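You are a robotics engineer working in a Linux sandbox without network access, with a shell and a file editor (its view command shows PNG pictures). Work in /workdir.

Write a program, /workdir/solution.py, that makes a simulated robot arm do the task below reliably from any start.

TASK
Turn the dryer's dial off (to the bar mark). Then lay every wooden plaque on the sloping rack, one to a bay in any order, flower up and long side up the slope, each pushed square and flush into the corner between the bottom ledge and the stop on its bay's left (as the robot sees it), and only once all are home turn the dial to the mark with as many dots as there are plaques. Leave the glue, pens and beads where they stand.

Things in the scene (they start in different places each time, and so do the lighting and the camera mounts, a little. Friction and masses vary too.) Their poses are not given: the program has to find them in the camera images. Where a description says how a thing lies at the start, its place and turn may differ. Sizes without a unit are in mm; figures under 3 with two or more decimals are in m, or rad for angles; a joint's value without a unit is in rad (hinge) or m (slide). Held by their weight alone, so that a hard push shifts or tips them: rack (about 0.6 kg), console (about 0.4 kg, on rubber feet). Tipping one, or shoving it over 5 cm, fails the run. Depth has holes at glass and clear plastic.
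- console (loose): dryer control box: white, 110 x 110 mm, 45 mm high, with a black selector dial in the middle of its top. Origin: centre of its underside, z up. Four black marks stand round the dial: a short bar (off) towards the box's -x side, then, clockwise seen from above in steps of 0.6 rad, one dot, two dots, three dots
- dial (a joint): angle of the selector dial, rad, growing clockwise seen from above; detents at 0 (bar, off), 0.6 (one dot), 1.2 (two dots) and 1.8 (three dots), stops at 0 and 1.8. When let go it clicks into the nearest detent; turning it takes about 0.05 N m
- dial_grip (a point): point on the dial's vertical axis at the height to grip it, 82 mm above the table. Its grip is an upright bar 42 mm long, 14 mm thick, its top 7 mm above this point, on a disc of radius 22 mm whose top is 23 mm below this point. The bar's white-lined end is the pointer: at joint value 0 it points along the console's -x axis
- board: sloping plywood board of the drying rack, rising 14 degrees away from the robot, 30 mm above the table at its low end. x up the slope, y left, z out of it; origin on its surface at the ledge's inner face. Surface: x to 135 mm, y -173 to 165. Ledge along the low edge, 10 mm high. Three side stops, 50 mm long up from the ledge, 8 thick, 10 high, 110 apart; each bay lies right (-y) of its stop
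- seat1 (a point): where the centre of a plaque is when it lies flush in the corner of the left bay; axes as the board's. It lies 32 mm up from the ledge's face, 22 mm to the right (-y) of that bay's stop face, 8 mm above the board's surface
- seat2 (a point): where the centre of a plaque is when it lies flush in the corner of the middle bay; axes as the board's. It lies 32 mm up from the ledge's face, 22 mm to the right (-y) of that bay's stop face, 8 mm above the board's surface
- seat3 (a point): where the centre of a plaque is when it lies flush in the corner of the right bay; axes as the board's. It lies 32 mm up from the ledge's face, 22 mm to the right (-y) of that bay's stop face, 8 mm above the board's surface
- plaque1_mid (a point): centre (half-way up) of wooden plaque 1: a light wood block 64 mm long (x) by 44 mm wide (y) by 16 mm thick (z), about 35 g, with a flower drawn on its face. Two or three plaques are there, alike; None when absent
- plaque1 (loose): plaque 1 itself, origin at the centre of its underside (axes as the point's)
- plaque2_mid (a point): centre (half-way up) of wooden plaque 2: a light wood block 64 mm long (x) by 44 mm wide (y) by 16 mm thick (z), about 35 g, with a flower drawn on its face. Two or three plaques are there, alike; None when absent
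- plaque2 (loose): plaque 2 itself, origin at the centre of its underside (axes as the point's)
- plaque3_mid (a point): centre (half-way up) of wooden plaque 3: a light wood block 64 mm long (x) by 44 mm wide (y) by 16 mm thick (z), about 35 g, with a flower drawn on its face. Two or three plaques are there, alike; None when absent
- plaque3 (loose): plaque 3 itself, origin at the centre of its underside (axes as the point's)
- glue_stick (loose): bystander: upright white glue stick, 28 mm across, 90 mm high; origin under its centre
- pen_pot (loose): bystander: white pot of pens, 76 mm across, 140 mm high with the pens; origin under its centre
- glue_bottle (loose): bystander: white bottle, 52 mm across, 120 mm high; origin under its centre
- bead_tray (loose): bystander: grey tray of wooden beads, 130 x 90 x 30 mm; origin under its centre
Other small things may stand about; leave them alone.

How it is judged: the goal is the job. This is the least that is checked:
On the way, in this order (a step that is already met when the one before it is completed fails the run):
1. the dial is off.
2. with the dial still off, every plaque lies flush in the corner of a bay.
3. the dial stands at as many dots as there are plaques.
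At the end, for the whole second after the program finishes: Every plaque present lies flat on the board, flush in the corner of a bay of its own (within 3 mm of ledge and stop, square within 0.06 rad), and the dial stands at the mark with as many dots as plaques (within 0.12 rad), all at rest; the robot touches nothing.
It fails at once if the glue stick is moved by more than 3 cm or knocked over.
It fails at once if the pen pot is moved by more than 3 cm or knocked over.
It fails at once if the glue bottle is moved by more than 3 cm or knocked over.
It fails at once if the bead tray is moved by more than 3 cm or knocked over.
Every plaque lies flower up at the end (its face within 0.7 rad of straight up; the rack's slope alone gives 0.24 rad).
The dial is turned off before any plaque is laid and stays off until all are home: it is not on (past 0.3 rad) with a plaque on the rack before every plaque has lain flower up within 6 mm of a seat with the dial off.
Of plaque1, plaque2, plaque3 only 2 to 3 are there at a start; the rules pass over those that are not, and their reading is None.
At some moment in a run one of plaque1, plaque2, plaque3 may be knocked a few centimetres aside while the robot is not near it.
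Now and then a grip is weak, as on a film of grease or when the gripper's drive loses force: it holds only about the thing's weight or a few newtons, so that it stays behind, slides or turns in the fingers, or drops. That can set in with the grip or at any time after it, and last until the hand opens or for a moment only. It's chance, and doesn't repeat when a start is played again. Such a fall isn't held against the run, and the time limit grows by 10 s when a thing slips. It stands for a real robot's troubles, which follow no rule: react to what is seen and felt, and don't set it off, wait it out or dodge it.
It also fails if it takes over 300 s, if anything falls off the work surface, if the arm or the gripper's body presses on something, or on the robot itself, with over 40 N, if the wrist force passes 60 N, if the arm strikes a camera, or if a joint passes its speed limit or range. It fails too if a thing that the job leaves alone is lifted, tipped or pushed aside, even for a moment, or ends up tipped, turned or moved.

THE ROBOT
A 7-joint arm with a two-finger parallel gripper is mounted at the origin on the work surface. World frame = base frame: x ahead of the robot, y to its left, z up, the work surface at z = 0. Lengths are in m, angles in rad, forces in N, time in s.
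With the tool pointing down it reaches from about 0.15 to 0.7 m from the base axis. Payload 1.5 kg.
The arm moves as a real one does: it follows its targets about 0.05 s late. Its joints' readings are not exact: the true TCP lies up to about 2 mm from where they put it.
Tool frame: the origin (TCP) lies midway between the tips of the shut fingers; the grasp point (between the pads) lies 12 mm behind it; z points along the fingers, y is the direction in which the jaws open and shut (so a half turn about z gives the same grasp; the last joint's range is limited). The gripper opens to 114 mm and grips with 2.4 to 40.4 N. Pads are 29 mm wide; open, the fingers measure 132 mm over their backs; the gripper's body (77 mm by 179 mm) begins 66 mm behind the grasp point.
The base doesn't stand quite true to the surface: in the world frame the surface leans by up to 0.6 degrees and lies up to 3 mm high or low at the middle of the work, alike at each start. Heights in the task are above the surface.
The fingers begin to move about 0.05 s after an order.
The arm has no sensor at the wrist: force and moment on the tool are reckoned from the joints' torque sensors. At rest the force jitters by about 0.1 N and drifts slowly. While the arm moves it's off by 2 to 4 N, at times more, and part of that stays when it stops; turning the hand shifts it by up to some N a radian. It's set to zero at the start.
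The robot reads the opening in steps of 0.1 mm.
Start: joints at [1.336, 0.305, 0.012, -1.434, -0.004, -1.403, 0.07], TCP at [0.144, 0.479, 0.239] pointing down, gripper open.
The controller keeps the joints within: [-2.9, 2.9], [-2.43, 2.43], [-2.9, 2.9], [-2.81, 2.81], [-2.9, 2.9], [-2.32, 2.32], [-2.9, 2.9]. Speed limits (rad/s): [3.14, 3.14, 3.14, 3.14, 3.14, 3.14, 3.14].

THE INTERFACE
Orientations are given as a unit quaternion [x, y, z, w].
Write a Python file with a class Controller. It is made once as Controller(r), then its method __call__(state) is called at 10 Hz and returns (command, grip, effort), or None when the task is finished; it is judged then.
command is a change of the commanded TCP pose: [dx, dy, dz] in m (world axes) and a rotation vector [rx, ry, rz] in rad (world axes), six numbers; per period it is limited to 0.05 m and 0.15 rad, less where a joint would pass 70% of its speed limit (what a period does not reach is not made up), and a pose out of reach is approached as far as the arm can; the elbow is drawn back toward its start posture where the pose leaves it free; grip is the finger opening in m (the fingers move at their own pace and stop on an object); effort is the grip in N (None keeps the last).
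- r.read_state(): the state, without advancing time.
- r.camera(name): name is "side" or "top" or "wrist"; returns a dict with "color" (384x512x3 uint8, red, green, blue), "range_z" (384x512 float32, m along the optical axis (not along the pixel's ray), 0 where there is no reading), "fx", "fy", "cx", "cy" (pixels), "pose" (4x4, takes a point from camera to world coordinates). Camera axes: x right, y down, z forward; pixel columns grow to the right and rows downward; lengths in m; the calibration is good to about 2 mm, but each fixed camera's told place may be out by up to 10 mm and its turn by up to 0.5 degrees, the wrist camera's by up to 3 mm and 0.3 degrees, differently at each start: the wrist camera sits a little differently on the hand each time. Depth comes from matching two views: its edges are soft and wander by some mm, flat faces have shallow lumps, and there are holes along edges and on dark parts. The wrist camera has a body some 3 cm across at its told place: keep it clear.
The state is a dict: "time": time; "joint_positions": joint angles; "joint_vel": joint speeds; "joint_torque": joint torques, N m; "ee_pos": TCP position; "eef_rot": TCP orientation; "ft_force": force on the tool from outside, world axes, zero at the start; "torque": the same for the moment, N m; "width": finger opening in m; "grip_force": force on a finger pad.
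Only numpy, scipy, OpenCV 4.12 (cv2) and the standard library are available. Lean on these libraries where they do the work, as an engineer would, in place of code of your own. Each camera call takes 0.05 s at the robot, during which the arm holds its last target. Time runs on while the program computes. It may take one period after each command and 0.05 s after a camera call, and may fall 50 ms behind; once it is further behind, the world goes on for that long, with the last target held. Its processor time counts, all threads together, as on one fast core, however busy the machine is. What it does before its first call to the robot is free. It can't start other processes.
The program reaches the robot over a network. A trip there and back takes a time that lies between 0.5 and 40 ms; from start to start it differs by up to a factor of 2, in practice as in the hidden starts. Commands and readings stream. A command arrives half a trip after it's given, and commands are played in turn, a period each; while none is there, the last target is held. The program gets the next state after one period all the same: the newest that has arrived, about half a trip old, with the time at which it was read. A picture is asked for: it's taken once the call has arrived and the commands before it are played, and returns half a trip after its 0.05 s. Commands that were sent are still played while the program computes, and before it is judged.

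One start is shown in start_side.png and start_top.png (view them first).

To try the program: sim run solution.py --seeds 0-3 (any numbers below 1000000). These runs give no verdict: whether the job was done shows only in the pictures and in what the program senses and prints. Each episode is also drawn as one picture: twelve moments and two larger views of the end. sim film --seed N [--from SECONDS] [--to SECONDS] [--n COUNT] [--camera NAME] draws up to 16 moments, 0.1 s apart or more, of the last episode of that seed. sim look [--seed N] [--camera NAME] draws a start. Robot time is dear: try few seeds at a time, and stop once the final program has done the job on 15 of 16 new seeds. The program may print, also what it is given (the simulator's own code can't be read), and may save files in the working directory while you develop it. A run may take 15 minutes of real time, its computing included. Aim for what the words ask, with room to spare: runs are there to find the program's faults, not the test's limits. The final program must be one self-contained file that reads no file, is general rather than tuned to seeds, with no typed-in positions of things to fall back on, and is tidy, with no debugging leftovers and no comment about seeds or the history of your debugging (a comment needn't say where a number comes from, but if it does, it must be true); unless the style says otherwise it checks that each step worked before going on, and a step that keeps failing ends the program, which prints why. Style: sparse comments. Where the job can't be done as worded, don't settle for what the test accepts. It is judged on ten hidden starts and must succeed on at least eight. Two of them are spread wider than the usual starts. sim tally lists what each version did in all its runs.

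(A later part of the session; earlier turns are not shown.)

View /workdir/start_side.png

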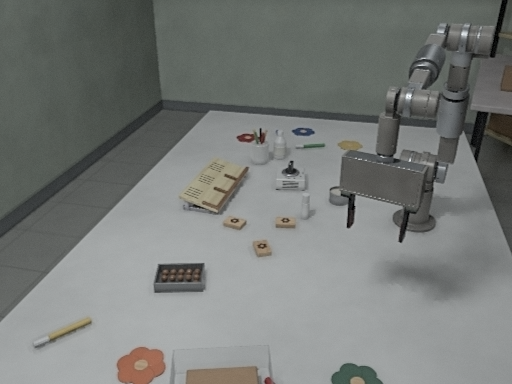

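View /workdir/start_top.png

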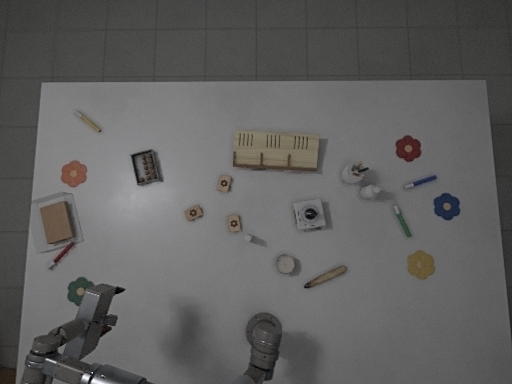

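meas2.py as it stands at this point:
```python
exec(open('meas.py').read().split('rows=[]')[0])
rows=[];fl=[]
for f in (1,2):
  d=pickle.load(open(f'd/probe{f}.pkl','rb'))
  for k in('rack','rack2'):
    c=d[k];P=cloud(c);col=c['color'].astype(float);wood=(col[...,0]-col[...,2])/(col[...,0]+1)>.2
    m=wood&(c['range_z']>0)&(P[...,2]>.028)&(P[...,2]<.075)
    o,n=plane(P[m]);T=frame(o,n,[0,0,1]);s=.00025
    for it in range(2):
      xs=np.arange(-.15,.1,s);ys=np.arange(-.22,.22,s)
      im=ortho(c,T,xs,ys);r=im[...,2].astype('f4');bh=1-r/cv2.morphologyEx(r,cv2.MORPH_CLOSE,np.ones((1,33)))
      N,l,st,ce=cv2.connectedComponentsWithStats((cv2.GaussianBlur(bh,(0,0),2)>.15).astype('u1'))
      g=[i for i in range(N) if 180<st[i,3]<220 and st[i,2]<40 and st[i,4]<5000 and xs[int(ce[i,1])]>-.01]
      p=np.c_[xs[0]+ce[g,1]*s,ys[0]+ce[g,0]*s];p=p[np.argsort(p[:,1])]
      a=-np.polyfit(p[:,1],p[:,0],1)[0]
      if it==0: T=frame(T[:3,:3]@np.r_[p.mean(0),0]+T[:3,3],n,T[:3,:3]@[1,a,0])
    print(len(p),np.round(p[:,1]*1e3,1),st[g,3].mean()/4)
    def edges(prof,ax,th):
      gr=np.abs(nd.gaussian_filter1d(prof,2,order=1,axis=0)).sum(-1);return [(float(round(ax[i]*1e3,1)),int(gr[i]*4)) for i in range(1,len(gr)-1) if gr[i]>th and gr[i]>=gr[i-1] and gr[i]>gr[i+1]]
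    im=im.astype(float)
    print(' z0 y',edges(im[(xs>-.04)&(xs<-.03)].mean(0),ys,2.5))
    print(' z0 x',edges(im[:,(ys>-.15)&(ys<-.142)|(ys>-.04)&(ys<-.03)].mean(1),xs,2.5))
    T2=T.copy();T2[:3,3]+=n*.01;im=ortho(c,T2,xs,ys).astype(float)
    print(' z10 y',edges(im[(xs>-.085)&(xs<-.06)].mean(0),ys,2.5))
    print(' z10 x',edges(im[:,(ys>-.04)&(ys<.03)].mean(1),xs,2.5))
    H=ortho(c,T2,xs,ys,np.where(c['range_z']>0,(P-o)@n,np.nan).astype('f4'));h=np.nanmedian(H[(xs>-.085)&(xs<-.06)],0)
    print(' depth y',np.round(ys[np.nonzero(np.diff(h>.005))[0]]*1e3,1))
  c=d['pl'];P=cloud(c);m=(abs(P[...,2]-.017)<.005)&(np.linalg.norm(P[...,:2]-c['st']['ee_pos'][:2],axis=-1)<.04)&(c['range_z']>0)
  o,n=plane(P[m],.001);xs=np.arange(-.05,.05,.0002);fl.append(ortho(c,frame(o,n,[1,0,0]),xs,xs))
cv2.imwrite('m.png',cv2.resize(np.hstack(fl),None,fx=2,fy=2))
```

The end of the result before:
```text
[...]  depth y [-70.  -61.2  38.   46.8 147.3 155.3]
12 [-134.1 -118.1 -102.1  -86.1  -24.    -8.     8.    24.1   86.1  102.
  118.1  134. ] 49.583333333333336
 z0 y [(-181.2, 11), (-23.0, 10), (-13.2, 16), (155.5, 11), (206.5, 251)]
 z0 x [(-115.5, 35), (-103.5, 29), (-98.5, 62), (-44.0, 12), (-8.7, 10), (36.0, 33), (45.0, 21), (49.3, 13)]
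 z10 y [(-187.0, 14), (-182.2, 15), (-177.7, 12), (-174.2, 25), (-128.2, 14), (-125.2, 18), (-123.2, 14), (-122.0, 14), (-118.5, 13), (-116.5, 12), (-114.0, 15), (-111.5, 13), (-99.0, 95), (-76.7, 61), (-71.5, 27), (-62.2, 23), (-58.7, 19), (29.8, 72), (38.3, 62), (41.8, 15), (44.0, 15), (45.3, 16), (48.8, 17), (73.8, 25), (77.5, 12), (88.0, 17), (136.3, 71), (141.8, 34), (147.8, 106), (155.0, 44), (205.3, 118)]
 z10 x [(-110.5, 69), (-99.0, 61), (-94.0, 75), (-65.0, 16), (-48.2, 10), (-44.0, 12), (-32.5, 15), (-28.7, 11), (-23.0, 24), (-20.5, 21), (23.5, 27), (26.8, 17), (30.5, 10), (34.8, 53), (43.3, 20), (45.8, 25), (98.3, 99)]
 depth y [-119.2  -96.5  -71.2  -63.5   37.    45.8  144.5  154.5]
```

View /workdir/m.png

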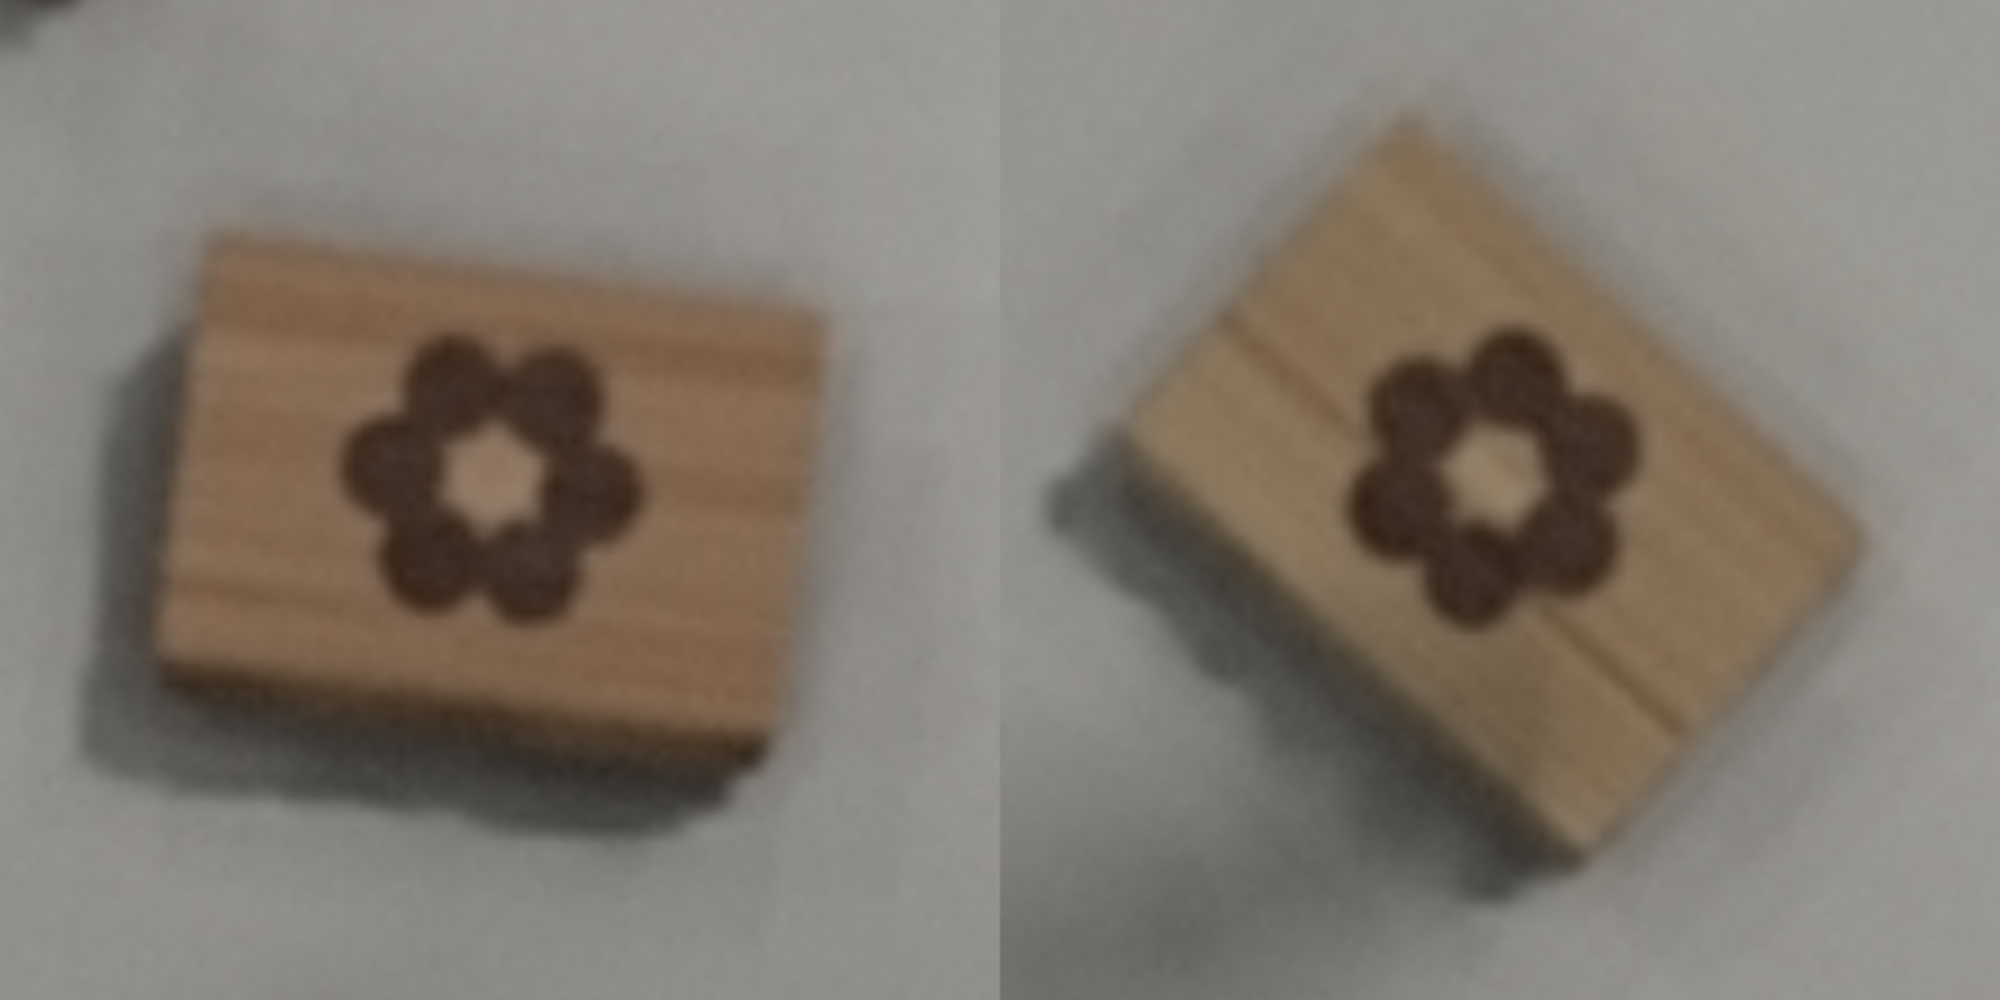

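```bash
cd /workdir; cat > solution.py <<'E'
"""Dial off, plaques into the corners of the rack's bays, dial to the number of plaques.

The top camera only says where to look; everything that is touched is measured with the
wrist camera. Poses are 4x4 matrices; a plaque's origin is the centre of its underside.
"""
import itertools

import cv2
import numpy as np
from scipy import ndimage, optimize
from scipy.spatial import cKDTree
from scipy.spatial.transform import Rotation

LENGTH, WIDTH, THICK = 0.064, 0.044, 0.016
SLOPE, BOARD_LOW = np.radians(14), 0.030
BOARD_X, BOARD_Y = (-0.012, 0.135), (-0.173, 0.165)
STOP_FACES, STOP_THICK = (0.157, 0.047, -0.063), 0.008
SLOTS = np.array([[0.0985, 0.008 + 0.110 * bay + 0.016 * k]
                  for bay in (-1, 0, 1) for k in (-1.5, -0.5, 0.5, 1.5)])
CONSOLE_TOP, BAR_TOP, BAR_THICK, DETENT, MARK_RADIUS = 0.045, 0.089, 0.014, 0.6, 0.046

OPEN, PAD_HALF, FINGER, BODY_BACK = 0.114, 0.0145, 0.009, 0.078
TRAVEL_Z = 0.17
TIP_GAP = 0.004
FLUSH, SQUARE = 0.0013, 0.035
DOWN = np.diag([1.0, -1.0, -1.0, 1.0])


class Failure(Exception):
    """A step that could not be made to work."""


# ---------------------------------------------------------------- geometry

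def shift(x=0.0, y=0.0, z=0.0):
    T = np.eye(4)
    T[:3, 3] = x, y, z
    return T


def turn(axis, angle):
    T = np.eye(4)
    T[:3, :3] = Rotation.from_euler(axis, angle).as_matrix()
    return T


def frame(origin, normal, toward):
    x = toward - normal * (normal @ toward)
    x = x / np.linalg.norm(x)
    T = shift(*origin)
    T[:3, :3] = np.c_[x, np.cross(normal, x), normal]
    return T


def apply(T, points):
    return points @ T[:3, :3].T + T[:3, 3]


def local(T, points):
    return (points - T[:3, 3]) @ T[:3, :3]


def relative(A, B):
    return np.linalg.inv(A) @ B


def wrap(angle, period=2 * np.pi):
    return (angle + period / 2) % period - period / 2


def yaw_of(T):
    return np.arctan2(T[1, 0], T[0, 0])


def azimuth(p):
    return np.arctan2(p[1], p[0])


def twist(T):
    """Turn of the hand away from facing outward, which is about the last joint's angle."""
    return wrap(yaw_of(T) - azimuth(T[:3, 3]))


def at_height(T, z):
    return shift(z=z - T[2, 3]) @ T


def between(A, B, s):
    """Interpolate tool poses, turning the way that keeps the last joint within its range."""
    yaws = [azimuth(T[:3, 3]) + twist(T) for T in (A, B)]
    tilts = [Rotation.from_matrix((turn('z', -a) @ T @ DOWN)[:3, :3]).as_rotvec()
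             for a, T in zip(yaws, (A, B))]
    T = shift(*(A[:3, 3] + s * (B[:3, 3] - A[:3, 3]))) @ turn('z', yaws[0] + s * (yaws[1] - yaws[0]))
    T[:3, :3] = T[:3, :3] @ Rotation.from_rotvec(tilts[0] + s * (tilts[1] - tilts[0])).as_matrix()
    return T @ DOWN


def difference(A, B):
    return np.r_[B[:3, 3] - A[:3, 3], Rotation.from_matrix(B[:3, :3] @ A[:3, :3].T).as_rotvec()]


def fit_plane(points, tolerance):
    points = points[::len(points) // 4000 + 1]
    inliers = points
    for _ in range(8):
        centre = inliers.mean(0)
        normal = np.linalg.svd(inliers - centre, full_matrices=False)[2][2]
        error = np.abs((points - centre) @ normal)
        inliers = points[error < max(tolerance, 2 * np.median(error))]
    return centre, normal * np.sign(normal[2])


def thin(points, cell=0.004):
    keys = np.floor(points / cell).astype(np.int64) @ np.array([1, 1 << 16, 1 << 32])
    return points[np.unique(keys, return_index=True)[1]]


def box_distance(points, centre, half):
    d = np.abs(points - centre) - half
    return np.linalg.norm(np.maximum(d, 0), axis=-1) + np.minimum(d.max(-1), 0)


def plaque_distance(plaque, points):
    return box_distance(local(plaque, points), (0, 0, THICK / 2), (LENGTH / 2, WIDTH / 2, THICK / 2))


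def over_board(board, points, margin):
    p = local(board, points)
    return ((p[..., 0] > BOARD_X[0] - margin) & (p[..., 0] < BOARD_X[1] + margin)
            & (p[..., 1] > BOARD_Y[0] - margin) & (p[..., 1] < BOARD_Y[1] + margin))


def clearance(tool, opening, points):
    """Room round the fingers; the hand's body and the camera need twice as much."""
    p = local(tool, points)
    p[:, 1] = np.abs(p[:, 1])
    finger = box_distance(p, (0, (opening + FINGER) / 2, -BODY_BACK / 2),
                          (PAD_HALF, FINGER / 2, BODY_BACK / 2))
    body = box_distance(p, (0, 0, -BODY_BACK - 0.06), (0.0385, 0.0895, 0.06))
    camera = box_distance(p, (0.084, 0, -0.165), (0.02, 0.03, 0.02))
    return min(finger.min(initial=1), body.min(initial=1) / 2, camera.min(initial=1) / 2)


def near(points, centre, radius):
    return points[np.linalg.norm(points[:, :2] - centre[:2], axis=1) < radius]


def seat(bay):
    return shift(LENGTH / 2, STOP_FACES[bay] - WIDTH / 2)


# ---------------------------------------------------------------- perception

def grid(xs, ys):
    return np.stack(np.meshgrid(xs, ys, [0.0], indexing='ij'), -1)[:, :, 0]


def span(half, step):
    return np.arange(-round(half / step), round(half / step) + 1) * step


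class View:
    """One colour and depth picture, with its points in the world frame."""

    def __init__(self, shot, pose_error=np.zeros(3)):
        self.pose = shot['pose'] @ shift(*-pose_error)
        self.focal = np.array([shot['fx'], shot['fy']])
        self.centre = np.array([shot['cx'], shot['cy']])
        self.colour = shot['color'].astype(np.float32)
        self.red = np.ascontiguousarray(self.colour[..., 0])
        depth = shot['range_z']
        pixels = np.stack(np.indices(depth.shape)[::-1], -1)
        rays = np.dstack([(pixels - self.centre) / self.focal, np.ones(depth.shape)])
        self.points = apply(self.pose, rays * depth[..., None])
        self.valid = depth > 0
        balanced = self.colour / np.median(self.colour[::8, ::8] / (self.red[::8, ::8, None] + 1), (0, 1)).clip(0.9, 1.1)
        self.wood = balanced[..., 2] < 0.82 * balanced[..., 0]

    def project(self, points):
        p = local(self.pose, points)
        return (p[..., :2] / p[..., 2:] * self.focal + self.centre).astype(np.float32)

    def sample(self, image, T, points):
        return cv2.remap(image.astype(np.float32, copy=False), self.project(apply(T, points)),
                         None, cv2.INTER_LINEAR, borderMode=cv2.BORDER_REPLICATE)

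    def hide_hand(self, tool, opening):
        mask = np.zeros(self.valid.shape, np.uint8)
        boxes = [((-PAD_HALF, PAD_HALF), (s * opening / 2, s * (opening / 2 + FINGER)), (0, -BODY_BACK))
                 for s in (-1, 1)]
        boxes.append(((0.0385, 0), (-0.1, 0.1), (-BODY_BACK, -0.13)))
        for box in boxes:
            corners = self.project(apply(tool, np.array(list(itertools.product(*box)))))
            cv2.fillConvexPoly(mask, cv2.convexHull(corners.astype(np.int32)), 1)
        mask[(local(tool, self.points)[..., 2] < -0.04) & self.valid] = 1
        self.valid &= cv2.dilate(mask, np.ones((21, 21))) == 0

    def table(self):
        """Frame of the work surface as this picture has it."""
        p = self.points[::3, ::3][self.valid[::3, ::3]]
        p = p[(np.abs(p[:, 2]) < 0.025) & (np.linalg.norm(p[:, :2], axis=1) < 1.0)]
        centre, normal = fit_plane(p, 0.002)
        return frame(normal * (normal @ centre), normal, np.array([1.0, 0, 0]))

    def raised(self, height):
        """Points standing above the work surface, without stray readings."""
        mask = self.valid & (local(self.table(), self.points)[..., 2] > height)
        return thin(self.points[ndimage.binary_opening(mask, np.ones((2, 2)))])


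def largest(mask):
    labels, count = ndimage.label(ndimage.binary_opening(mask, np.ones((3, 3))))
    return labels == 1 + np.argmax(np.bincount(labels.ravel(), minlength=2)[1:])


def overview(view):
    p = local(view.table(), view.points)
    reach = np.linalg.norm(p[..., :2], axis=-1)
    return p[..., 2], view.valid & (p[..., 0] > 0.15) & (reach > 0.2) & (reach < 0.95)


def rough_board_and_dial(view):
    height, area = overview(view)
    rack = view.points[largest(area & view.wood & (height > 0.024) & (height < 0.08))]
    if len(rack) < 1200:
        raise Failure('the rack is not in the top picture')
    (x, y), size, angle = cv2.minAreaRect(rack[:, :2].astype(np.float32))
    along = rack[:, :2] - rack[:, :2].mean(0)
    across = np.linalg.svd(along, full_matrices=False)[2][1]
    board = (shift(*rack.mean(0)) @ turn('z', wrap(azimuth(across), np.pi)) @ turn('y', -SLOPE)
             @ shift(-np.mean(BOARD_X), -np.mean(BOARD_Y)))
    level = area & ~view.wood & (np.abs(height - CONSOLE_TOP) < 0.008)
    ring = np.linalg.norm(grid(span(13, 1), span(13, 1)), axis=-1)
    score = cv2.filter2D(level.astype(np.float32), -1, (ring > 6).astype(np.float32))
    row, column = np.unravel_index(score.argmax(), score.shape)
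    window = np.s_[max(row - 16, 0):row + 17, max(column - 16, 0):column + 17]
    return board, view.points[window][level[window]].mean(0)


def rough_plaques(view, board):
    """Places off the rack where something wooden and plaque-sized lies, the likeliest first."""
    height, area = overview(view)
    on_rack = over_board(board, view.points, 0.025) & (height > 0.026)
    mask = area & view.wood & (height < 0.07) & ~on_rack & ~over_board(board, view.points, -0.005)
    labels, count = ndimage.label(ndimage.binary_opening(ndimage.binary_closing(mask), np.ones((3, 3))))
    ring = np.linalg.norm(grid(span(4, 1), span(4, 1)), axis=-1)
    ring = cv2.GaussianBlur(1 - ((ring > 1.2) & (ring < 3.7)).astype(np.float32), (0, 0), 0.6)
    flower = np.pad(cv2.matchTemplate(view.red, ring, cv2.TM_CCOEFF_NORMED), 4)
    peaks = flower == ndimage.maximum_filter(flower, 11)
    places = []
    for k in range(1, count + 1):
        blob = (labels == k) & view.valid
        if not 25 < blob.sum() < 800 or np.median(height[blob]) < 0.007:
            continue
        flowers = blob & peaks & (flower > 0.6)
        places += [(score, p) for score, p in zip(flower[flowers], view.points[flowers])]
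        size = cv2.minAreaRect(view.points[blob][:, :2].astype(np.float32))[1]
        if not flowers.any() and max(size) < 0.085:
            places.append((0, view.points[blob].mean(0)))
    return [p for score, p in sorted(places, key=lambda place: -place[0])]


def disc(points, centre, radius):
    return 1 / (1 + np.exp(np.clip((np.linalg.norm(points[..., :2] - centre, axis=-1) - radius) / 0.0004, -30, 30)))


def flower_pattern(points):
    angles = np.arange(6) * np.pi / 3
    return 1 - np.max([disc(points, 0.010 * np.array([np.cos(a), np.sin(a)]), 0.0052) for a in angles], 0)


def marks_pattern(points):
    ink = []
    for count in range(4):
        mark = turn('z', np.pi - DETENT * count) @ shift(MARK_RADIUS)
        offsets = (np.arange(count) - (count - 1) / 2) * 0.0066 if count else span(0.006, 0.001)
        ink += [disc(points, apply(mark, np.array([0, o, 0]))[:2], 0.0022 if count else 0.0012) for o in offsets]
    return 1 - np.max(ink, 0)


def correlation(a, b):
    return float(cv2.matchTemplate(np.float32(a), np.float32(b), cv2.TM_CCOEFF_NORMED)[0, 0])


def align(view, image, T, points, pattern):
    """Slide and turn T in its plane until the pattern drawn at the points fits the image."""
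    def moved(q):
        return T @ shift(q[0] * 0.001, q[1] * 0.001) @ turn('z', q[2] * 0.05)
    result = optimize.minimize(
        lambda q: -correlation(view.sample(image, moved(q), points), pattern), np.zeros(3), method='Nelder-Mead',
        options=dict(initial_simplex=np.vstack([np.zeros(3), np.eye(3)]), xatol=0.03, fatol=1e-3, maxfev=90))
    return moved(result.x), -result.fun


def polar(radii, angles):
    r, a = np.meshgrid(radii, angles, indexing='ij')
    return np.dstack([r * np.cos(a), r * np.sin(a), 0 * r])


FLOWER_POINTS = polar(np.arange(0.002, 0.0185, 0.001), np.arange(72) * np.pi / 36)
FLOWER = flower_pattern(FLOWER_POINTS)
FLOWER_RING = np.float32(np.interp(np.linalg.norm(grid(span(0.0165, 0.0015), span(0.0165, 0.0015)), axis=-1),
                                   FLOWER_POINTS[:, 0, 0], FLOWER.mean(1)))
MARK_POINTS = polar(np.arange(0.040, 0.0521, 0.0008), np.pi - np.arange(-0.3, 2.15, 0.015))
MARKS = marks_pattern(MARK_POINTS)


def measure_plaque(view, centre):
    """Pose of the plaque whose flower is near the point, or None."""
    close = view.points[view.valid]
    close = close[np.linalg.norm(close - centre, axis=1) < 0.018]
    if len(close) < 100:
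        return None
    middle, normal = fit_plane(close, 0.001)
    T = frame(centre - normal * (normal @ (centre - middle)), normal, np.array([1.0, 0.1, 0]))
    turns = [T @ turn('z', a) for a in np.arange(6) * np.pi / 18]
    T = max(turns, key=lambda T: correlation(view.sample(view.red, T, FLOWER_POINTS), FLOWER))
    T, score = align(view, view.red, T, FLOWER_POINTS, FLOWER)
    if score < 0.8:
        return None
    level = view.valid & (np.abs(local(T, view.points)[..., 2]) < 0.0035)
    face = grid(span(LENGTH / 2 - 0.002, 0.002), span(WIDTH / 2 - 0.002, 0.002))
    fits = level * 1.0 + ~view.valid * 0.7
    T = max((T @ turn('z', k * np.pi / 3) for k in range(3)), key=lambda T: view.sample(fits, T, face).mean())
    inner = view.points[level]
    inner = inner[box_distance(local(T, inner), 0, (LENGTH / 2 - 0.005, WIDTH / 2 - 0.005, 0.004)) < 0]
    middle, normal = fit_plane(inner, 0.0015)
    T = frame(T[:3, 3] - normal * (normal @ (T[:3, 3] - middle)), normal, T[:3, 0])
    return align(view, view.red, T, FLOWER_POINTS, FLOWER)[0] @ shift(z=-THICK)


def find_plaques(view, plane, half=(0.12, 0.12)):
    """Plaques lying flower up on or near the plane, round its origin."""
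    top = plane @ shift(z=THICK)
    cells = grid(span(half[0], 0.0015), span(half[1], 0.0015))
    score = cv2.matchTemplate(view.sample(view.red, top, cells), FLOWER_RING, cv2.TM_CCOEFF_NORMED)
    score = np.pad(score, len(FLOWER_RING) // 2)
    peaks = (score > 0.6) & (score == ndimage.maximum_filter(score, 15))
    plaques = []
    for column, row in view.project(apply(top, cells[peaks])).round().astype(int):
        window = np.s_[max(row - 3, 0):max(row + 4, 0), max(column - 3, 0):max(column + 4, 0)]
        if (view.valid[window] & view.wood[window]).sum() > 10:
            plaques.append(measure_plaque(view, view.points[window][view.valid[window]].mean(0)))
    return [p for p in plaques if p is not None]


def measure_board(view, guess):
    """Board pose from its plane and the twelve slots on it, or None."""
    p = local(guess, view.points)
    surface = view.valid & view.wood & over_board(guess, view.points, 0) & (np.abs(p[..., 2]) < 0.025)
    if surface.sum() < 3000:
        return None
    centre, normal = fit_plane(view.points[surface], 0.0015)
    T = frame(guess[:3, 3] - normal * (normal @ (guess[:3, 3] - centre)), normal, guess[:3, 0])
    step = 0.0005
    cells = grid(np.arange(0.02, 0.18, step), np.arange(-0.18, 0.19, step))
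    red = cv2.GaussianBlur(view.sample(view.red, T, cells), (0, 0), sigmaX=0.8, sigmaY=1.5)
    dark = 1 - red / (cv2.morphologyEx(red, cv2.MORPH_CLOSE, np.ones((1, 17))) + 1)
    labels, count = ndimage.label(dark > 0.12)
    found = []
    for k, box in enumerate(ndimage.find_objects(labels), 1):
        blob = labels[box] == k
        if 0.045 < blob.shape[0] * step < 0.056 and blob.shape[1] * step < 0.016:
            core = blob & (dark[box] > 0.5 * np.percentile(dark[box][blob], 80))
            if 0.047 < np.ptp(np.nonzero(core)[0]) * step < 0.053:
                found.append(cells[box][core].mean(0)[:2])
    if len(found) < 6:
        return None
    found, tree = np.array(found), cKDTree(SLOTS)
    line = cv2.fitLine(found.astype(np.float32), cv2.DIST_L1, 0, 1e-4, 1e-4).ravel()
    angle = wrap(azimuth(line) - np.pi / 2, np.pi)
    level = found @ turn('z', angle)[:2, :2]
    offsets = (level[:, None] - SLOTS).reshape(-1, 2)
    offsets = offsets[np.linalg.norm(offsets, axis=1) < 0.06]
    offset = max(offsets, key=lambda o: (tree.query(level - o)[0] < 0.003).sum() - np.linalg.norm(o),
                 default=np.zeros(2))
    distance, index = tree.query(level - offset)
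    good = distance < 0.003
    if good.sum() < 6:
        return None
    model, seen = SLOTS[index[good]], found[good]
    line = np.polyfit(seen[:, 1], seen[:, 0], 1)
    return T @ shift(*seen.mean(0)) @ turn('z', -np.arctan(line[0])) @ shift(*-model.mean(0))


def measure_dial(view, guess):
    """Pose of the console's top and the dial's angle, or None."""
    table = view.table()
    p = view.points[view.valid & ~view.wood]
    p = near(p[np.abs(local(table, p)[:, 2] - CONSOLE_TOP) < 0.004], guess, 0.075)
    if len(p) < 1000:
        return None
    centre = fit_plane(p, 0.0015)[0]
    T = frame(centre, table[:3, 2], table[:3, 0])
    cells = grid(span(0.085, 0.001), span(0.085, 0.001))
    red = view.sample(view.red, T, cells)
    spots = cv2.morphologyEx(red, cv2.MORPH_BLACKHAT, np.ones((7, 7)))
    spots = cv2.GaussianBlur(spots, (0, 0), 1)
    patch = grid(span(0.054, 0.001), span(0.054, 0.001))
    ink = np.float32(1 - marks_pattern(patch))
    best = (-1, None)
    for degrees in range(-180, 180, 3):
        turned = cv2.warpAffine(ink, cv2.getRotationMatrix2D((54, 54), degrees, 1), ink.shape)
        _, score, _, (column, row) = cv2.minMaxLoc(cv2.matchTemplate(spots, turned, cv2.TM_CCORR))
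        if score > best[0]:
            best = score, T @ shift(*cells[row + 54, column + 54]) @ turn('z', np.radians(degrees))
    T, score = align(view, view.red, best[1], MARK_POINTS, MARKS)
    if score < 0.6:
        return None
    angles = np.arange(-0.3, 2.1, 0.01)
    line = grid(np.arange(0.006, 0.0181, 0.001), np.array([-0.0042, -0.0007, 0.0007, 0.0042]))
    contrast = []
    for a in angles:
        v = view.sample(view.red, T @ shift(z=BAR_TOP - CONSOLE_TOP) @ turn('z', np.pi - a), line)
        contrast.append(np.mean(v[:, 1:3].mean(1) - v[:, ::3].max(1)))
    contrast = np.array(contrast)
    if contrast.max() < 20:
        return None
    return T, angles[contrast > 0.7 * contrast.max()].mean()
E
cat > t1.py <<'E'
from solution import *
import pickle,time
np.set_printoptions(precision=4,suppress=True)
def tool(st):
    T=shift(*st['ee_pos']);T[:3,:3]=Rotation.from_quat(st['eef_rot']).as_matrix();return T
for f in (1,2):
    d=pickle.load(open(f'd/probe{f}.pkl','rb'))
    def V(k):
        v=View(d[k]);v.hide_hand(tool(d[k]['st']),d[k]['st']['width']);return v
    t=time.process_time();v=View(d['top']);b,c=rough_board_and_dial(v);print(b[:3,3],yaw_of(b),c,rough_plaques(v,b),time.process_time()-t)
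    for k in('rack','rack2'):
        t=time.process_time();v=V(k);B=measure_board(v,b);print(k,B[:3,3],yaw_of(B),[(p[:3,3],yaw_of(p)) for p in find_plaques(v,B@shift(.06),(.11,.22))],time.process_time()-t)
    for k in('con','con2','con3'):
        t=time.process_time();r=measure_dial(V(k),c);print(k,r and (r[0][:3,3],yaw_of(r[0]),r[1]),time.process_time()-t)
    for k in('survey','pl'):
        t=time.process_time();v=V(k);print(k,[(p[:3,3],round(wrap(yaw_of(p),np.pi),3),p[:2,2]) for p in find_plaques(v,v.table()@shift(*d[k]['st']['ee_pos'][:2]),(.3,.3))],time.process_time()-t)
E
OMP_NUM_THREADS=1 python3 t1.py
```

```text
[ 0.5205 -0.1347  0.0289] -0.10629293384420047 [ 0.3973 -0.2143  0.0432] [array([0.3768, 0.4573, 0.025 ]), array([0.6526, 0.2134, 0.0173]), array([0.5572, 0.1639, 0.0196]), array([0.3089, 0.8019, 0.0137])] 0.08779432499999995
rack [ 0.5126 -0.1338  0.0322] -0.11910823316459608 [] 0.055051739000000044
rack2 [ 0.5127 -0.1342  0.0314] -0.11772148416430876 [] 0.03503856299999997
con (array([ 0.3908, -0.2186,  0.0465]), np.float64(-0.38363706171811884), np.float64(1.2200000000000015)) 0.18068877900000002
con2 (array([ 0.3923, -0.2195,  0.0466]), np.float64(-0.38362314940501174), np.float64(1.200000000000001)) 0.17954529899999994
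con3 None 0.17376962699999998
survey [(array([0.3655, 0.4571, 0.0059]), np.float64(0.98), array([ 0.0077, -0.0054])), (array([0.5439, 0.1653, 0.0031]), np.float64(-0.398), array([ 0.0048, -0.0057]))] 0.10179074900000007
pl [(array([0.6406, 0.2143, 0.0038]), np.float64(1.435), array([ 0.0002, -0.0114]))] 0.06682129699999995
[ 0.666  -0.0124  0.0267] -0.06345658747624026 [ 0.5038 -0.2821  0.0411] [array([0.624 , 0.212 , 0.0168]), array([0.4717, 0.1599, 0.0165]), array([ 0.2334, -0.3093,  0.01  ]), array([ 0.1701, -0.1684,  0.0058])] 0.06783970700000008
rack [ 0.6671 -0.0104  0.0296] -0.056030034348122204 [] 0.03954729499999998
rack2 [ 0.6679 -0.0098  0.03  ] -0.06314668414951916 [] 0.03846747500000003
con (array([ 0.5061, -0.288 ,  0.0434]), np.float64(-0.0383598548749657), np.float64(0.6000000000000008)) 0.17975760899999993
con2 (array([ 0.5043, -0.2852,  0.0434]), np.float64(-0.03570760726419383), np.float64(0.6100000000000009)) 0.1819456399999999
con3 None 0.17883102899999992
survey [(array([ 0.4711,  0.157 , -0.0001]), np.float64(0.834), array([ 0.0052, -0.0028]))] 0.06254295399999998
pl [(array([0.4717, 0.1577, 0.0001]), np.float64(0.838), array([ 0.0034, -0.0045])), (array([0.6247, 0.213 , 0.0004]), np.float64(-0.081), array([-0.0123, -0.008 ]))] 0.10662255999999992
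```

```bash
cd /workdir; python3 - <<'E'
s=open('solution.py').read()
s=s.replace("""    (x, y), size, angle = cv2.minAreaRect(rack[:, :2].astype(np.float32))
""","").replace("(reach < 0.95)","(reach < 0.95)").replace("""    mask = area & view.wood & (height < 0.07) & ~on_rack""","""    area &= np.linalg.norm(view.points[..., :2], axis=-1) < 0.82
    mask = area & view.wood & (height < 0.07) & ~on_rack""")
s+='''

# ---------------------------------------------------------------- planning

def seat_error(board, plaque, bay):
    """Gap to the ledge, gap to the stop, skew, and whether the plaque lies flat on the board."""
    p = relative(board @ seat(bay), plaque)
    return p[0, 3], -p[1, 3], wrap(yaw_of(p), np.pi), abs(p[2, 3]) < 0.003 and p[2, 2] > np.cos(0.07)


def is_home(board, plaque, bay, slack=1.0):
    ledge, stop, skew, flat = seat_error(board, plaque, bay)
    return flat and max(ledge, stop) < FLUSH * slack and min(ledge, stop) > -0.004 and abs(skew) < SQUARE * slack


def can_push_home(board, plaque, bay):
    ledge, stop, skew, flat = seat_error(board, plaque, bay)
    sweep = abs(np.sin(skew)) * LENGTH / 2
    return flat and abs(skew) < 0.5 and -0.004 < ledge < 0.05 and -0.004 < stop < 0.026 - sweep


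def laying_poses(board, bay, in_hand):
    """Tool poses that set the held plaque down clear of the corner, then slide it to one side of it."""
    options = []
    for half_turn in (0, np.pi):
        hand = turn('z', half_turn) @ np.linalg.inv(in_hand)
        by_the_ends = abs(in_hand[1, 0]) > 0.7
        gaps = [(0.016, 0.004), (0.016, 0.0)] if by_the_ends else [(0.004, 0.016), (0.0, 0.016)]
        options.append([board @ seat(bay) @ shift(x, -y) @ hand for x, y in gaps])
    return min(options, key=lambda poses: abs(twist(poses[0])))


def plan_grasp(plaque, points, board, bay, scenery):
    """The grasp with the most room, both where the plaque lies and where it will be laid."""
    points = near(points, plaque[:3, 3], 0.17)
    points = points[plaque_distance(plaque, points) > 0.004]
    scenery = near(scenery, (board @ seat(bay))[:3, 3], 0.22)
    scenery = scenery[~over_board(board, scenery, 0.008)]
    options = []
    for across, along, pitch, tip, margin in itertools.product(
            (WIDTH, LENGTH), (0, -0.008, 0.008), (0, -0.3, 0.3), (TIP_GAP, 0.008, 0.0115), (0.018, 0.009)):
        penalty = (0.0015 * (across == LENGTH) + 0.1 * abs(along) + 0.007 * abs(pitch)
                   + 0.45 * (tip - TIP_GAP) + 0.0005 * (margin < 0.018))
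        grasp = (plaque @ turn('z', np.pi / 2 * (across == LENGTH))
                 @ shift(along, 0, tip + PAD_HALF * abs(np.sin(pitch))) @ turn('y', pitch) @ DOWN)
        options.append((penalty, min(grasp, grasp @ turn('z', np.pi), key=lambda T: abs(twist(T))), across, margin))
    best = (-np.inf,)
    for penalty, grasp, across, margin in sorted(options, key=lambda option: option[0]):
        if 0.006 - penalty <= best[0]:
            break
        if abs(pitch_of(plaque, grasp)) > 0.1 and (across == LENGTH or best[0] > 0.002):
            continue
        laying = laying_poses(board, bay, relative(grasp, plaque))[1]
        room = min(clearance(grasp, across + margin, points), clearance(laying, across + 0.006, scenery), 0.006)
        score = min(room, margin / 2) - penalty - 0.01 * (room < 0.0005)
        if score > best[0]:
            best = score, room, grasp, across, across + margin
    return best[1:]


def pitch_of(plaque, tool):
    return np.arcsin(plaque[:3, 2] @ tool[:3, 0])


def plan_carry(start, end, in_hand, opening, points, bystanders):
    """A low way to above the bay that keeps clear of things, and passes over none if it can."""
    a, b = start[:3, 3], end[:3, 3]
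    side = np.cross([0, 0, 1], b - a) / (np.linalg.norm((b - a)[:2]) + 1e-6)
    points = thin(near(points, (a + b) / 2, np.linalg.norm(b - a) / 2 + 0.2), 0.006)
    tree = cKDTree(bystanders[:, :2])
    options = []
    for rise, detour in itertools.product((0.03, 0.045, 0.065, 0.09), (0, -0.04, 0.04, -0.08, 0.08)):
        z = max(a[2], b[2]) + rise
        path = [at_height(start, z), at_height(end, z)]
        if detour:
            path.insert(1, shift(*side * detour) @ between(*path, 0.5))
        poses = [between(p, q, s) for p, q in zip(path, path[1:]) for s in np.linspace(0, 1, 15 // (len(path) - 1))]
        overflight = tree.query([T[:2, 3] for T in poses])[0].min() < 0.045
        options.append((rise + 0.3 * abs(detour) + 0.05 * overflight, path, poses))
    for _, path, poses in sorted(options, key=lambda option: option[0]):
        for T in poses:
            close = near(points, T[:3, 3], 0.14)
            if clearance(T, opening, close) < 0.006 or plaque_distance(T @ in_hand, close).min(initial=1) < 0.009:
                break
        else:
            return path
    return [at_height(start, TRAVEL_Z), at_height(end, TRAVEL_Z)]


# ---------------------------------------------------------------- the arm

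class Arm:
    """Motions, as generators that yield one command a period."""

    def __init__(self, robot):
        self.robot = robot
        self.state = robot.read_state()
        self.target = self.pose
        self.opening, self.effort = OPEN, 10.0
        self.camera_error = np.zeros(3)

    @property
    def pose(self):
        T = shift(*self.state['ee_pos'])
        T[:3, :3] = Rotation.from_quat(self.state['eef_rot']).as_matrix()
        return T

    @property
    def width(self):
        return self.state['width']

    def send(self, step):
        yield step, self.opening, self.effort

    def wait(self, periods):
        for _ in range(periods):
            yield from self.send(np.zeros(6))

    def move(self, goal, speed=0.25, spin=0.9, until=None, ease=True):
        """Go at the given mean speeds; returns False if `until` cut the motion short."""
        start = self.target
        poses = [between(start, goal, s) for s in (0, 0.25, 0.5, 0.75, 1)]
        way = np.sum([np.abs(difference(p, q)) for p, q in zip(poses, poses[1:])], 0)
        periods = int(np.ceil(10 * max(np.linalg.norm(way[:3]) / speed, np.linalg.norm(way[3:]) / spin, 0.2)))
        for s in np.arange(1, periods + 1) / periods:
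            pose = between(start, goal, s * s * (3 - 2 * s) if ease else s)
            step, self.target = difference(self.target, pose), pose
            yield from self.send(step)
            if until and until():
                return False
        return True

    def settle(self, tolerance=0.0005):
        """Trim the command until the arm stands at its target."""
        yield from self.wait(3)
        for _ in range(6):
            error = difference(self.pose, self.target)
            distance = np.linalg.norm(error[:3])
            if distance < tolerance and np.linalg.norm(error[3:]) < 12 * tolerance:
                return
            yield from self.send(np.clip(error * (0.9 if distance > 0.002 else 0.6), -0.04, 0.04))
            yield from self.wait(2)
        if distance > 0.01:
            raise Failure('the arm cannot reach %s' % np.round(self.target[:3, 3], 3))

    def feel(self, goal, speed=0.03, limit=9.0):
        """Move until the goal or until something resists; returns True at the goal."""
        way = goal[:3, 3] - self.target[:3, 3]
        way = way / (np.linalg.norm(way) + 1e-9)
        rest = self.state['ft_force']

        def blocked():
            return (rest - self.state['ft_force']) @ way > limit
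        if (yield from self.move(goal, speed, until=blocked, ease=False)):
            yield from self.wait(2)
            if not blocked():
                return True
        yield from self.move(shift(*-way * 0.0015) @ self.pose, ease=False)
        return False

    def travel(self, goal):
        """Go over the top of everything on the table."""
        if self.target[2, 3] < TRAVEL_Z - 0.015:
            yield from self.move(at_height(self.target, TRAVEL_Z))
        if goal[2, 3] < TRAVEL_Z - 0.015:
            yield from self.move(at_height(goal, TRAVEL_Z))
            yield from self.wait(1)
        yield from self.move(goal)

    def grip(self, opening, effort=None):
        self.opening, self.effort = opening, effort or self.effort
        yield from self.wait(2)
        for _ in range(30):
            before = self.width
            yield from self.wait(1)
            if abs(self.width - before) < 0.00025:
                break

    def look(self):
        view = View(self.robot.camera('wrist'), self.camera_error)
        view.hide_hand(self.pose, self.width)
        return view

    def look_from(self, pose):
        self.opening = OPEN if self.target[2, 3] > 0.15 else self.opening
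        yield from self.travel(pose)
        yield from self.grip(OPEN)
        yield from self.settle(0.002)
        return self.look()

    def look_at(self, point, extra_twist=0.0):
        """Take a picture with the camera nearly above the point."""
        hand = turn('z', azimuth(point) + extra_twist)
        spot = point[:2] - 0.05 * hand[:2, 0]
        spot = spot * np.clip(np.linalg.norm(spot), 0.27, 0.68) / np.linalg.norm(spot)
        return (yield from self.look_from(shift(*spot, TRAVEL_Z) @ hand @ DOWN))


# ---------------------------------------------------------------- the job

class Controller:
    def __init__(self, r):
        self.robot = r
        self.arm = Arm(r)
        self.park = self.arm.pose
        self.board = self.console = None
        self.scenery = np.zeros((0, 3))
        self.racked, self.rack_points = [], np.zeros((0, 3))
        self.places, self.empty_places = [], []
        self.pushes = [0, 0, 0]
        self.script = self.run()

    def __call__(self, state):
        self.arm.state = state
        return next(self.script, None)

    def say(self, text):
        print('%5.1f s: %s' % (self.arm.state['time'], text))

    def run(self):
        try:
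            yield from self.job()
        except Failure as failure:
            self.say('stopped: %s' % failure)
            yield from self.arm.move(at_height(self.arm.target, TRAVEL_Z), 0.1)

    def job(self):
        top = View(self.robot.camera('top'))
        self.board, dial = rough_board_and_dial(top)
        self.console = shift(*dial)
        self.places = rough_plaques(top, self.board)
        for place in self.places[:3]:
            self.remember((yield from self.arm.look_at(place)))
        yield from self.inspect_rack()
        yield from self.calibrate_sideways()
        yield from self.set_dial(0)
        yield from self.calibrate_height()
        for _ in range(3):
            count = yield from self.fill_rack()
            yield from self.set_dial(count)
            yield from self.inspect_rack()
            if len(self.homes(1.5)) == count:
                self.say('done: %d plaques are home' % count)
                return
            self.say('a plaque has left its seat')
            yield from self.set_dial(0)
        raise Failure('the plaques do not stay home')

    def remember(self, view):
        """Keep what stands higher than a plaque as scenery to steer round."""
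        self.scenery = thin(np.vstack([self.scenery, view.raised(0.023)]))

    # ------------------------------------------------------------ calibration

    def calibrate_sideways(self):
        """Seen with the hand turned both ways, the dial seems to move by the camera's error."""
        seen, turns = [], []
        for extra_twist in (np.pi / 2, -np.pi / 2):
            view, _ = yield from self.read_dial(extra_twist)
            self.remember(view)
            seen.append(self.console[:3, 3])
            turns.append(view.pose[:3, :3])
        error = (seen[0] - seen[1]) * [0.5, 0.5, 0]
        if np.linalg.norm(error) > 0.009:
            raise Failure('two pictures of the dial disagree')
        self.arm.camera_error += turns[0].T @ error

    def calibrate_height(self):
        """Touch the board to learn how far the camera's heights are off."""
        arm = self.arm
        yield from self.inspect_rack()
        spot = self.board @ shift(0.04, STOP_FACES[1] - 0.04) @ DOWN
        arm.opening = 0.01
        yield from arm.move(spot @ shift(z=-0.014), 0.15)
        yield from arm.settle(0.001)
        rest, heights = arm.state['ft_force'], []

        def pressing():
            heights.append(relative(self.board, arm.pose)[2, 3])
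            return (arm.state['ft_force'] - rest) @ self.board[:3, 2] > 6
        missed = yield from arm.move(spot @ shift(z=0.01), 0.008, until=pressing, ease=False)
        yield from arm.move(spot @ shift(z=-0.03), 0.08)
        if missed or abs(heights[-1]) > 0.008:
            raise Failure('the board is not where the camera shows it')
        arm.camera_error -= arm.look().pose[:3, :3].T @ self.board[:3, 2] * heights[-1]

    # ------------------------------------------------------------ the dial

    def read_dial(self, extra_twist=0.0):
        for nudge in (0.0, -0.5, 0.5):
            view = yield from self.arm.look_at(self.console[:3, 3], extra_twist + nudge * (extra_twist == 0))
            reading = measure_dial(view, self.console[:3, 3])
            if reading:
                self.console = reading[0]
                return view, reading[1]
        raise Failure('cannot read the dial')

    def set_dial(self, mark):
        arm, goal = self.arm, mark * DETENT
        for attempt in range(6):
            _, angle = yield from self.read_dial()
            self.say('dial reads %.2f, wanted %.2f' % (angle, goal))
            if abs(angle - goal) < 0.09:
                return
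            if attempt == 5:
                break
            detent = DETENT * round(angle / DETENT)
            angle = detent if abs(angle - detent) < 0.09 else angle
            axis = self.console @ shift(z=BAR_TOP - CONSOLE_TOP - 0.015)
            start, end = min(([axis @ turn('z', half_turn - a) @ DOWN for a in (angle, max(goal, 0.02))]
                              for half_turn in (0, np.pi)),
                             key=lambda poses: abs(twist(between(*poses, 0.5))) + 9 * (abs(twist(poses[0]) - twist(poses[1])) > 3))
            arm.opening = 0.034
            yield from arm.travel(start @ shift(z=-0.028))
            yield from arm.settle()
            if (yield from arm.feel(start, 0.04)):
                yield from arm.settle()
                yield from arm.grip(0.0, 15)
                if abs(arm.width - BAR_THICK) < 0.004:
                    yield from arm.move(end, spin=0.6)
                    yield from arm.wait(3)
            yield from arm.grip(0.034)
            yield from arm.move(arm.target @ shift(z=-0.035), 0.1)
        raise Failure('the dial does not turn to mark %d' % mark)

    # ------------------------------------------------------------ the rack

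    def inspect_rack(self):
        for dx, dy in ((0, 0), (0.015, 0.03), (-0.015, -0.03)):
            view = yield from self.arm.look_from(self.board @ shift(dx - 0.01, dy + 0.015, 0.138) @ DOWN)
            board = measure_board(view, self.board)
            if board is not None:
                break
        else:
            raise Failure('cannot make out the rack')
        self.board = board
        if self.console[2, 2] == 1:
            self.remember(view)
        found = find_plaques(view, board @ shift(0.06), (0.10, 0.20))
        self.racked = [p for p in found if over_board(board, p[:3, 3], 0.005) and relative(board, p)[2, 3] > -0.01]
        self.rack_points = view.raised(0.005)

    def homes(self, slack=1.0):
        return {bay: k for k, plaque in enumerate(self.racked) for bay in range(3)
                if is_home(self.board, plaque, bay, slack if self.pushes[bay] < 4 else 1.5)}

    def free_bay(self, plaque=None):
        """An empty bay, chosen so that no plaque has to be carried over another."""
        others = [relative(self.board, p)[:3, 3] for p in self.racked if p is not plaque]
        free = [bay for bay in range(3)
                if all(p[0] > 0.115 or not -0.105 < p[1] - STOP_FACES[bay] < 0.015 for p in others)]
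        if not free:
            return None
        if plaque is not None:
            return min(free, key=lambda bay: abs(seat_error(self.board, plaque, bay)[1] - 0.016))
        return free[:max(len(self.places), 1)][-1]

    def fill_rack(self):
        """Look, do the one thing most needed, look again; returns the number of plaques."""
        for _ in range(40):
            yield from self.inspect_rack()
            homes = self.homes()
            strays = [p for k, p in enumerate(self.racked) if k not in homes.values()]
            if strays:
                yield from self.tidy(strays)
            elif len(homes) == 3:
                return 3
            elif not (yield from self.fetch()):
                yield from self.inspect_rack()
                if len(self.homes(1.3)) == len(self.racked) == len(homes):
                    if len(homes) < 2:
                        raise Failure('found only %d plaques' % len(homes))
                    return len(homes)
        raise Failure('the plaques will not go home')

    def tidy(self, strays):
        for plaque, bay in itertools.product(strays, range(3)):
            if can_push_home(self.board, plaque, bay) and bay == self.free_bay(plaque):
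                ledge, stop, skew, _ = seat_error(self.board, plaque, bay)
                self.say('bay %d: %.1f mm from the ledge, %.1f mm from the stop, skew %.3f'
                         % (bay + 1, ledge * 1000, stop * 1000, skew))
                self.pushes[bay] += 1
                if self.pushes[bay] > 10:
                    raise Failure('the plaque in bay %d will not go flush' % (bay + 1))
                if ledge < 0.007 and (stop >= FLUSH or abs(skew) >= SQUARE):
                    return (yield from self.squeeze_to_stop(plaque, bay))
                return (yield from self.push_to_ledge(plaque, bay))
        for plaque in sorted(strays, key=lambda p: -relative(self.board, p)[2, 3]):
            if self.free_bay(plaque) is not None:
                return (yield from self.transfer(plaque, self.rack_points, self.free_bay(plaque)))
        raise Failure('no bay is free for a plaque lying askew on the rack')

    def reach_board(self, tool, opening):
        arm = self.arm
        arm.opening = opening
        yield from arm.move(tool @ shift(z=-0.022), 0.15)
        yield from arm.grip(opening)
        yield from arm.settle()
        arrived = yield from arm.feel(tool)
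        if arrived:
            yield from arm.settle()
        return arrived

    def leave_board(self):
        yield from self.arm.move(shift(*self.board[:3, 2] * 0.03) @ self.arm.target, 0.1)

    def squeeze_to_stop(self, plaque, bay):
        """Close the fingers on plaque and stop together, which puts no net push on the rack."""
        arm = self.arm
        _, stop, skew, _ = seat_error(self.board, plaque, bay)
        closed = WIDTH + STOP_THICK
        tool = self.board @ shift(0.031, STOP_FACES[bay] + STOP_THICK - closed / 2, TIP_GAP) @ DOWN
        if (yield from self.reach_board(tool, min(closed + 2 * (stop + 0.025 * abs(skew) + 0.005), OPEN))):
            for opening in np.arange(arm.opening, closed - 0.004, -0.004):
                arm.opening, arm.effort = opening, 5
                yield from arm.wait(1)
            yield from arm.grip(closed - 0.008)
            self.say('plaque and stop together measure %.1f mm' % (arm.width * 1000))
            yield from arm.grip(arm.width + 0.008)
        yield from self.leave_board()

    def push_to_ledge(self, plaque, bay):
        """Push down the slope with the edges of both fingers, which also squares the plaque."""
        arm = self.arm
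        ledge, stop, skew, _ = seat_error(self.board, plaque, bay)
        overrun = 0.0004 * min(self.pushes[bay], 5)
        flush = self.board @ seat(bay) @ shift(LENGTH / 2 + PAD_HALF, -stop, TIP_GAP + 0.001)
        if (yield from self.reach_board(flush @ shift(ledge + 0.025 * abs(skew) + 0.006) @ DOWN, 0.016)):
            yield from arm.feel(flush @ shift(0.003) @ DOWN, 0.025)
            yield from arm.feel(flush @ shift(-overrun) @ DOWN, 0.008, 6)
            yield from arm.wait(2)
            yield from arm.move(shift(*self.board[:3, 0] * 0.004) @ arm.target, 0.02)
        yield from self.leave_board()

    # ------------------------------------------------------------ fetching

    def fetch(self):
        """Bring one plaque from the table; returns False if there is none."""
        for last_chance in (False, True):
            if last_chance:
                yield from self.arm.travel(self.park)
                yield from self.arm.wait(2)
                self.places = rough_plaques(View(self.robot.camera('top')), self.board)
            while self.places:
                place = self.places[0]
                view = yield from self.arm.look_at(place)
                found = find_plaques(view, view.table() @ shift(*place[:2]))
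                found = [p for p in found if not over_board(self.board, p[:3, 3], 0)]
                if found:
                    plaque = min(found, key=lambda p: np.linalg.norm(p[:2, 3] - place[:2]) - 10 * p[2, 3])
                    yield from self.transfer(plaque, view.raised(0.005), self.free_bay())
                    return True
                self.places.pop(0)
        return False

    def transfer(self, plaque, points, bay):
        arm = self.arm
        points = np.vstack([points, self.scenery[~over_board(self.board, self.scenery, 0.008)]])
        room, grasp, across, opening = plan_grasp(plaque, points, self.board, bay, self.scenery)
        self.say('plaque at %s goes to bay %d, held across %d mm with %.1f mm of room'
                 % (np.round(plaque[:2, 3], 3), bay + 1, across * 1000, room * 1000))
        if room < 0.0005:
            raise Failure('no room for the fingers round a plaque')
        in_hand = relative(grasp, plaque)
        arm.opening = opening
        yield from arm.travel(shift(*plaque[:3, 2] * 0.04) @ grasp)
        yield from arm.settle()
        seen = measure_plaque(arm.look(), (plaque @ shift(z=THICK))[:3, 3])
        if seen is None or np.linalg.norm(seen[:3, 3] - plaque[:3, 3]) > 0.006:
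            self.say('the plaque has moved')
            return
        grasp = shift(*(seen[:3, 3] - plaque[:3, 3])) @ grasp
        yield from arm.move(shift(*plaque[:3, 2] * 0.02) @ grasp, 0.08)
        yield from arm.wait(2)
        if (yield from arm.feel(grasp)):
            yield from arm.settle(0.001)
            yield from arm.grip(0.0, 15)
        if abs(arm.width - across) > 0.004:
            self.say('missed the grasp')
            yield from arm.grip(opening)
            yield from arm.move(shift(*plaque[:3, 2] * 0.04) @ arm.target, 0.1)
            return
        points = np.vstack([points[plaque_distance(plaque, points) > 0.006], self.rack_points])
        points = points[plaque_distance(plaque, points) > 0.006]
        if (yield from self.carry(bay, in_hand, across, points)):
            if self.places and not over_board(self.board, plaque[:3, 3], 0):
                self.places.pop(int(np.argmin([np.linalg.norm(p[:2] - plaque[:2, 3]) for p in self.places])))
        else:
            self.say('lost the plaque')
            self.places.insert(0, arm.pose[:3, 3])

    def carry(self, bay, in_hand, across, points):
        arm = self.arm

        def dropped():
            return arm.width < across - 0.008
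        bystanders = self.scenery[~over_board(self.board, self.scenery, 0.015)]
        laying = laying_poses(self.board, bay, in_hand)[0]
        yield from arm.move(arm.target @ shift(z=-0.015), 0.06, until=dropped)
        for pose in plan_carry(arm.target, laying, in_hand, across, points, bystanders):
            if dropped() or not (yield from arm.move(pose, 0.18, until=dropped)):
                return False
        if not (yield from arm.move(shift(*self.board[:3, 2] * 0.02) @ laying, 0.1, until=dropped)):
            return False
        yield from arm.settle()
        tool, view = arm.pose, arm.look()
        held = find_plaques(view, tool @ in_hand, (0.045, 0.04))
        held = [p for p in held if plaque_distance(p, tool[:3, 3]) < 0.012]
        if dropped():
            return False
        if held:
            in_hand = relative(tool, held[0])
        self.say('in hand %s %s' % (len(held), np.round(in_hand[:3, 3] * 1000, 1)))
        down, flush = laying_poses(self.board, bay, in_hand)
        lift = shift(*self.board[:3, 2] * 0.0007)
        yield from arm.move(shift(*self.board[:3, 2] * 0.018) @ down, 0.05)
        yield from arm.settle()
        if (yield from arm.feel(lift @ down, 0.025, 7)) and held:
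            yield from arm.feel(lift @ flush, 0.01, 6)
        yield from arm.grip(across + 0.007)
        yield from self.leave_board()
        return True
'''
open('solution.py','w').write(s)
E
cat > devtail.py <<'E'


import pickle as _p, os as _os
_Base = Controller
class _Rec:
    def __init__(s, r): s.r = r; s.shots = []; s.c = None
    def read_state(s): return s.r.read_state()
    def camera(s, n):
        x = s.r.camera(n); s.shots.append((n, dict(x, range_z=x['range_z']), s.c.arm.state, s.c.arm.camera_error.copy(), s.c.board)); return x
class Controller(_Base):
    def __init__(s, r):
        s.rec = _Rec(r); s.rec.c = s; s.log = []; super().__init__(s.rec)
    def __call__(s, st):
        s.log.append((st, s.arm.target))
        try: out = super().__call__(st)
        except Exception:
            import traceback; print(traceback.format_exc()); out = None
        if out is None or st['time'] > 295:
            f = 'rec/%03d.pkl' % len(_os.listdir('rec')); _p.dump((s.rec.shots, s.log), open(f, 'wb')); print(f, 'cam', np.round(s.arm.camera_error*1e3,1)); return None
        return out
    def inspect_rack(s):
        b = s.board
        yield from super().inspect_rack()
        d = relative(b, s.board)
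        print('      rack', np.round(d[:3,3]*1e3,1), round(yaw_of(d),4), [(bay,)+tuple(float(round(v*1e3,1)) for v in seat_error(s.board,p,bay)[:3]) for p in s.racked for bay in range(3) if -.03<seat_error(s.board,p,bay)[1]<.08])
E
cat > dev.sh <<'E'
mkdir -p rec; cat solution.py devtail.py > dev.py; sim run dev.py --seeds $1
E
bash dev.sh 0
```

```text
seed 0: ran (40.04 s, 0.73 s of it while the program computed)
  peaks (forces smoothed over 0.04 s; joint_speed as a share of its limit): {'wrist_N': 4.45, 'joint_speed': 0.5}
  printed:
          rack [-7.8  0.1  4. ] -0.0115 []
     16.3 s: dial reads 1.19, wanted 0.00
     26.1 s: dial reads 0.04, wanted 0.00
          rack [1.2 0.  0.1] -0.0005 []
          rack [ 0.5  0.1 -2.2] -0.0008 []
     38.5 s: stopped: the arm cannot reach [0.345 0.419 0.17 ]
    rec/000.pkl cam [ 0.1  1.7 -1.7]
seed 0 drawn, picture: /workdir/pics/film_4_0.png
1 run
```

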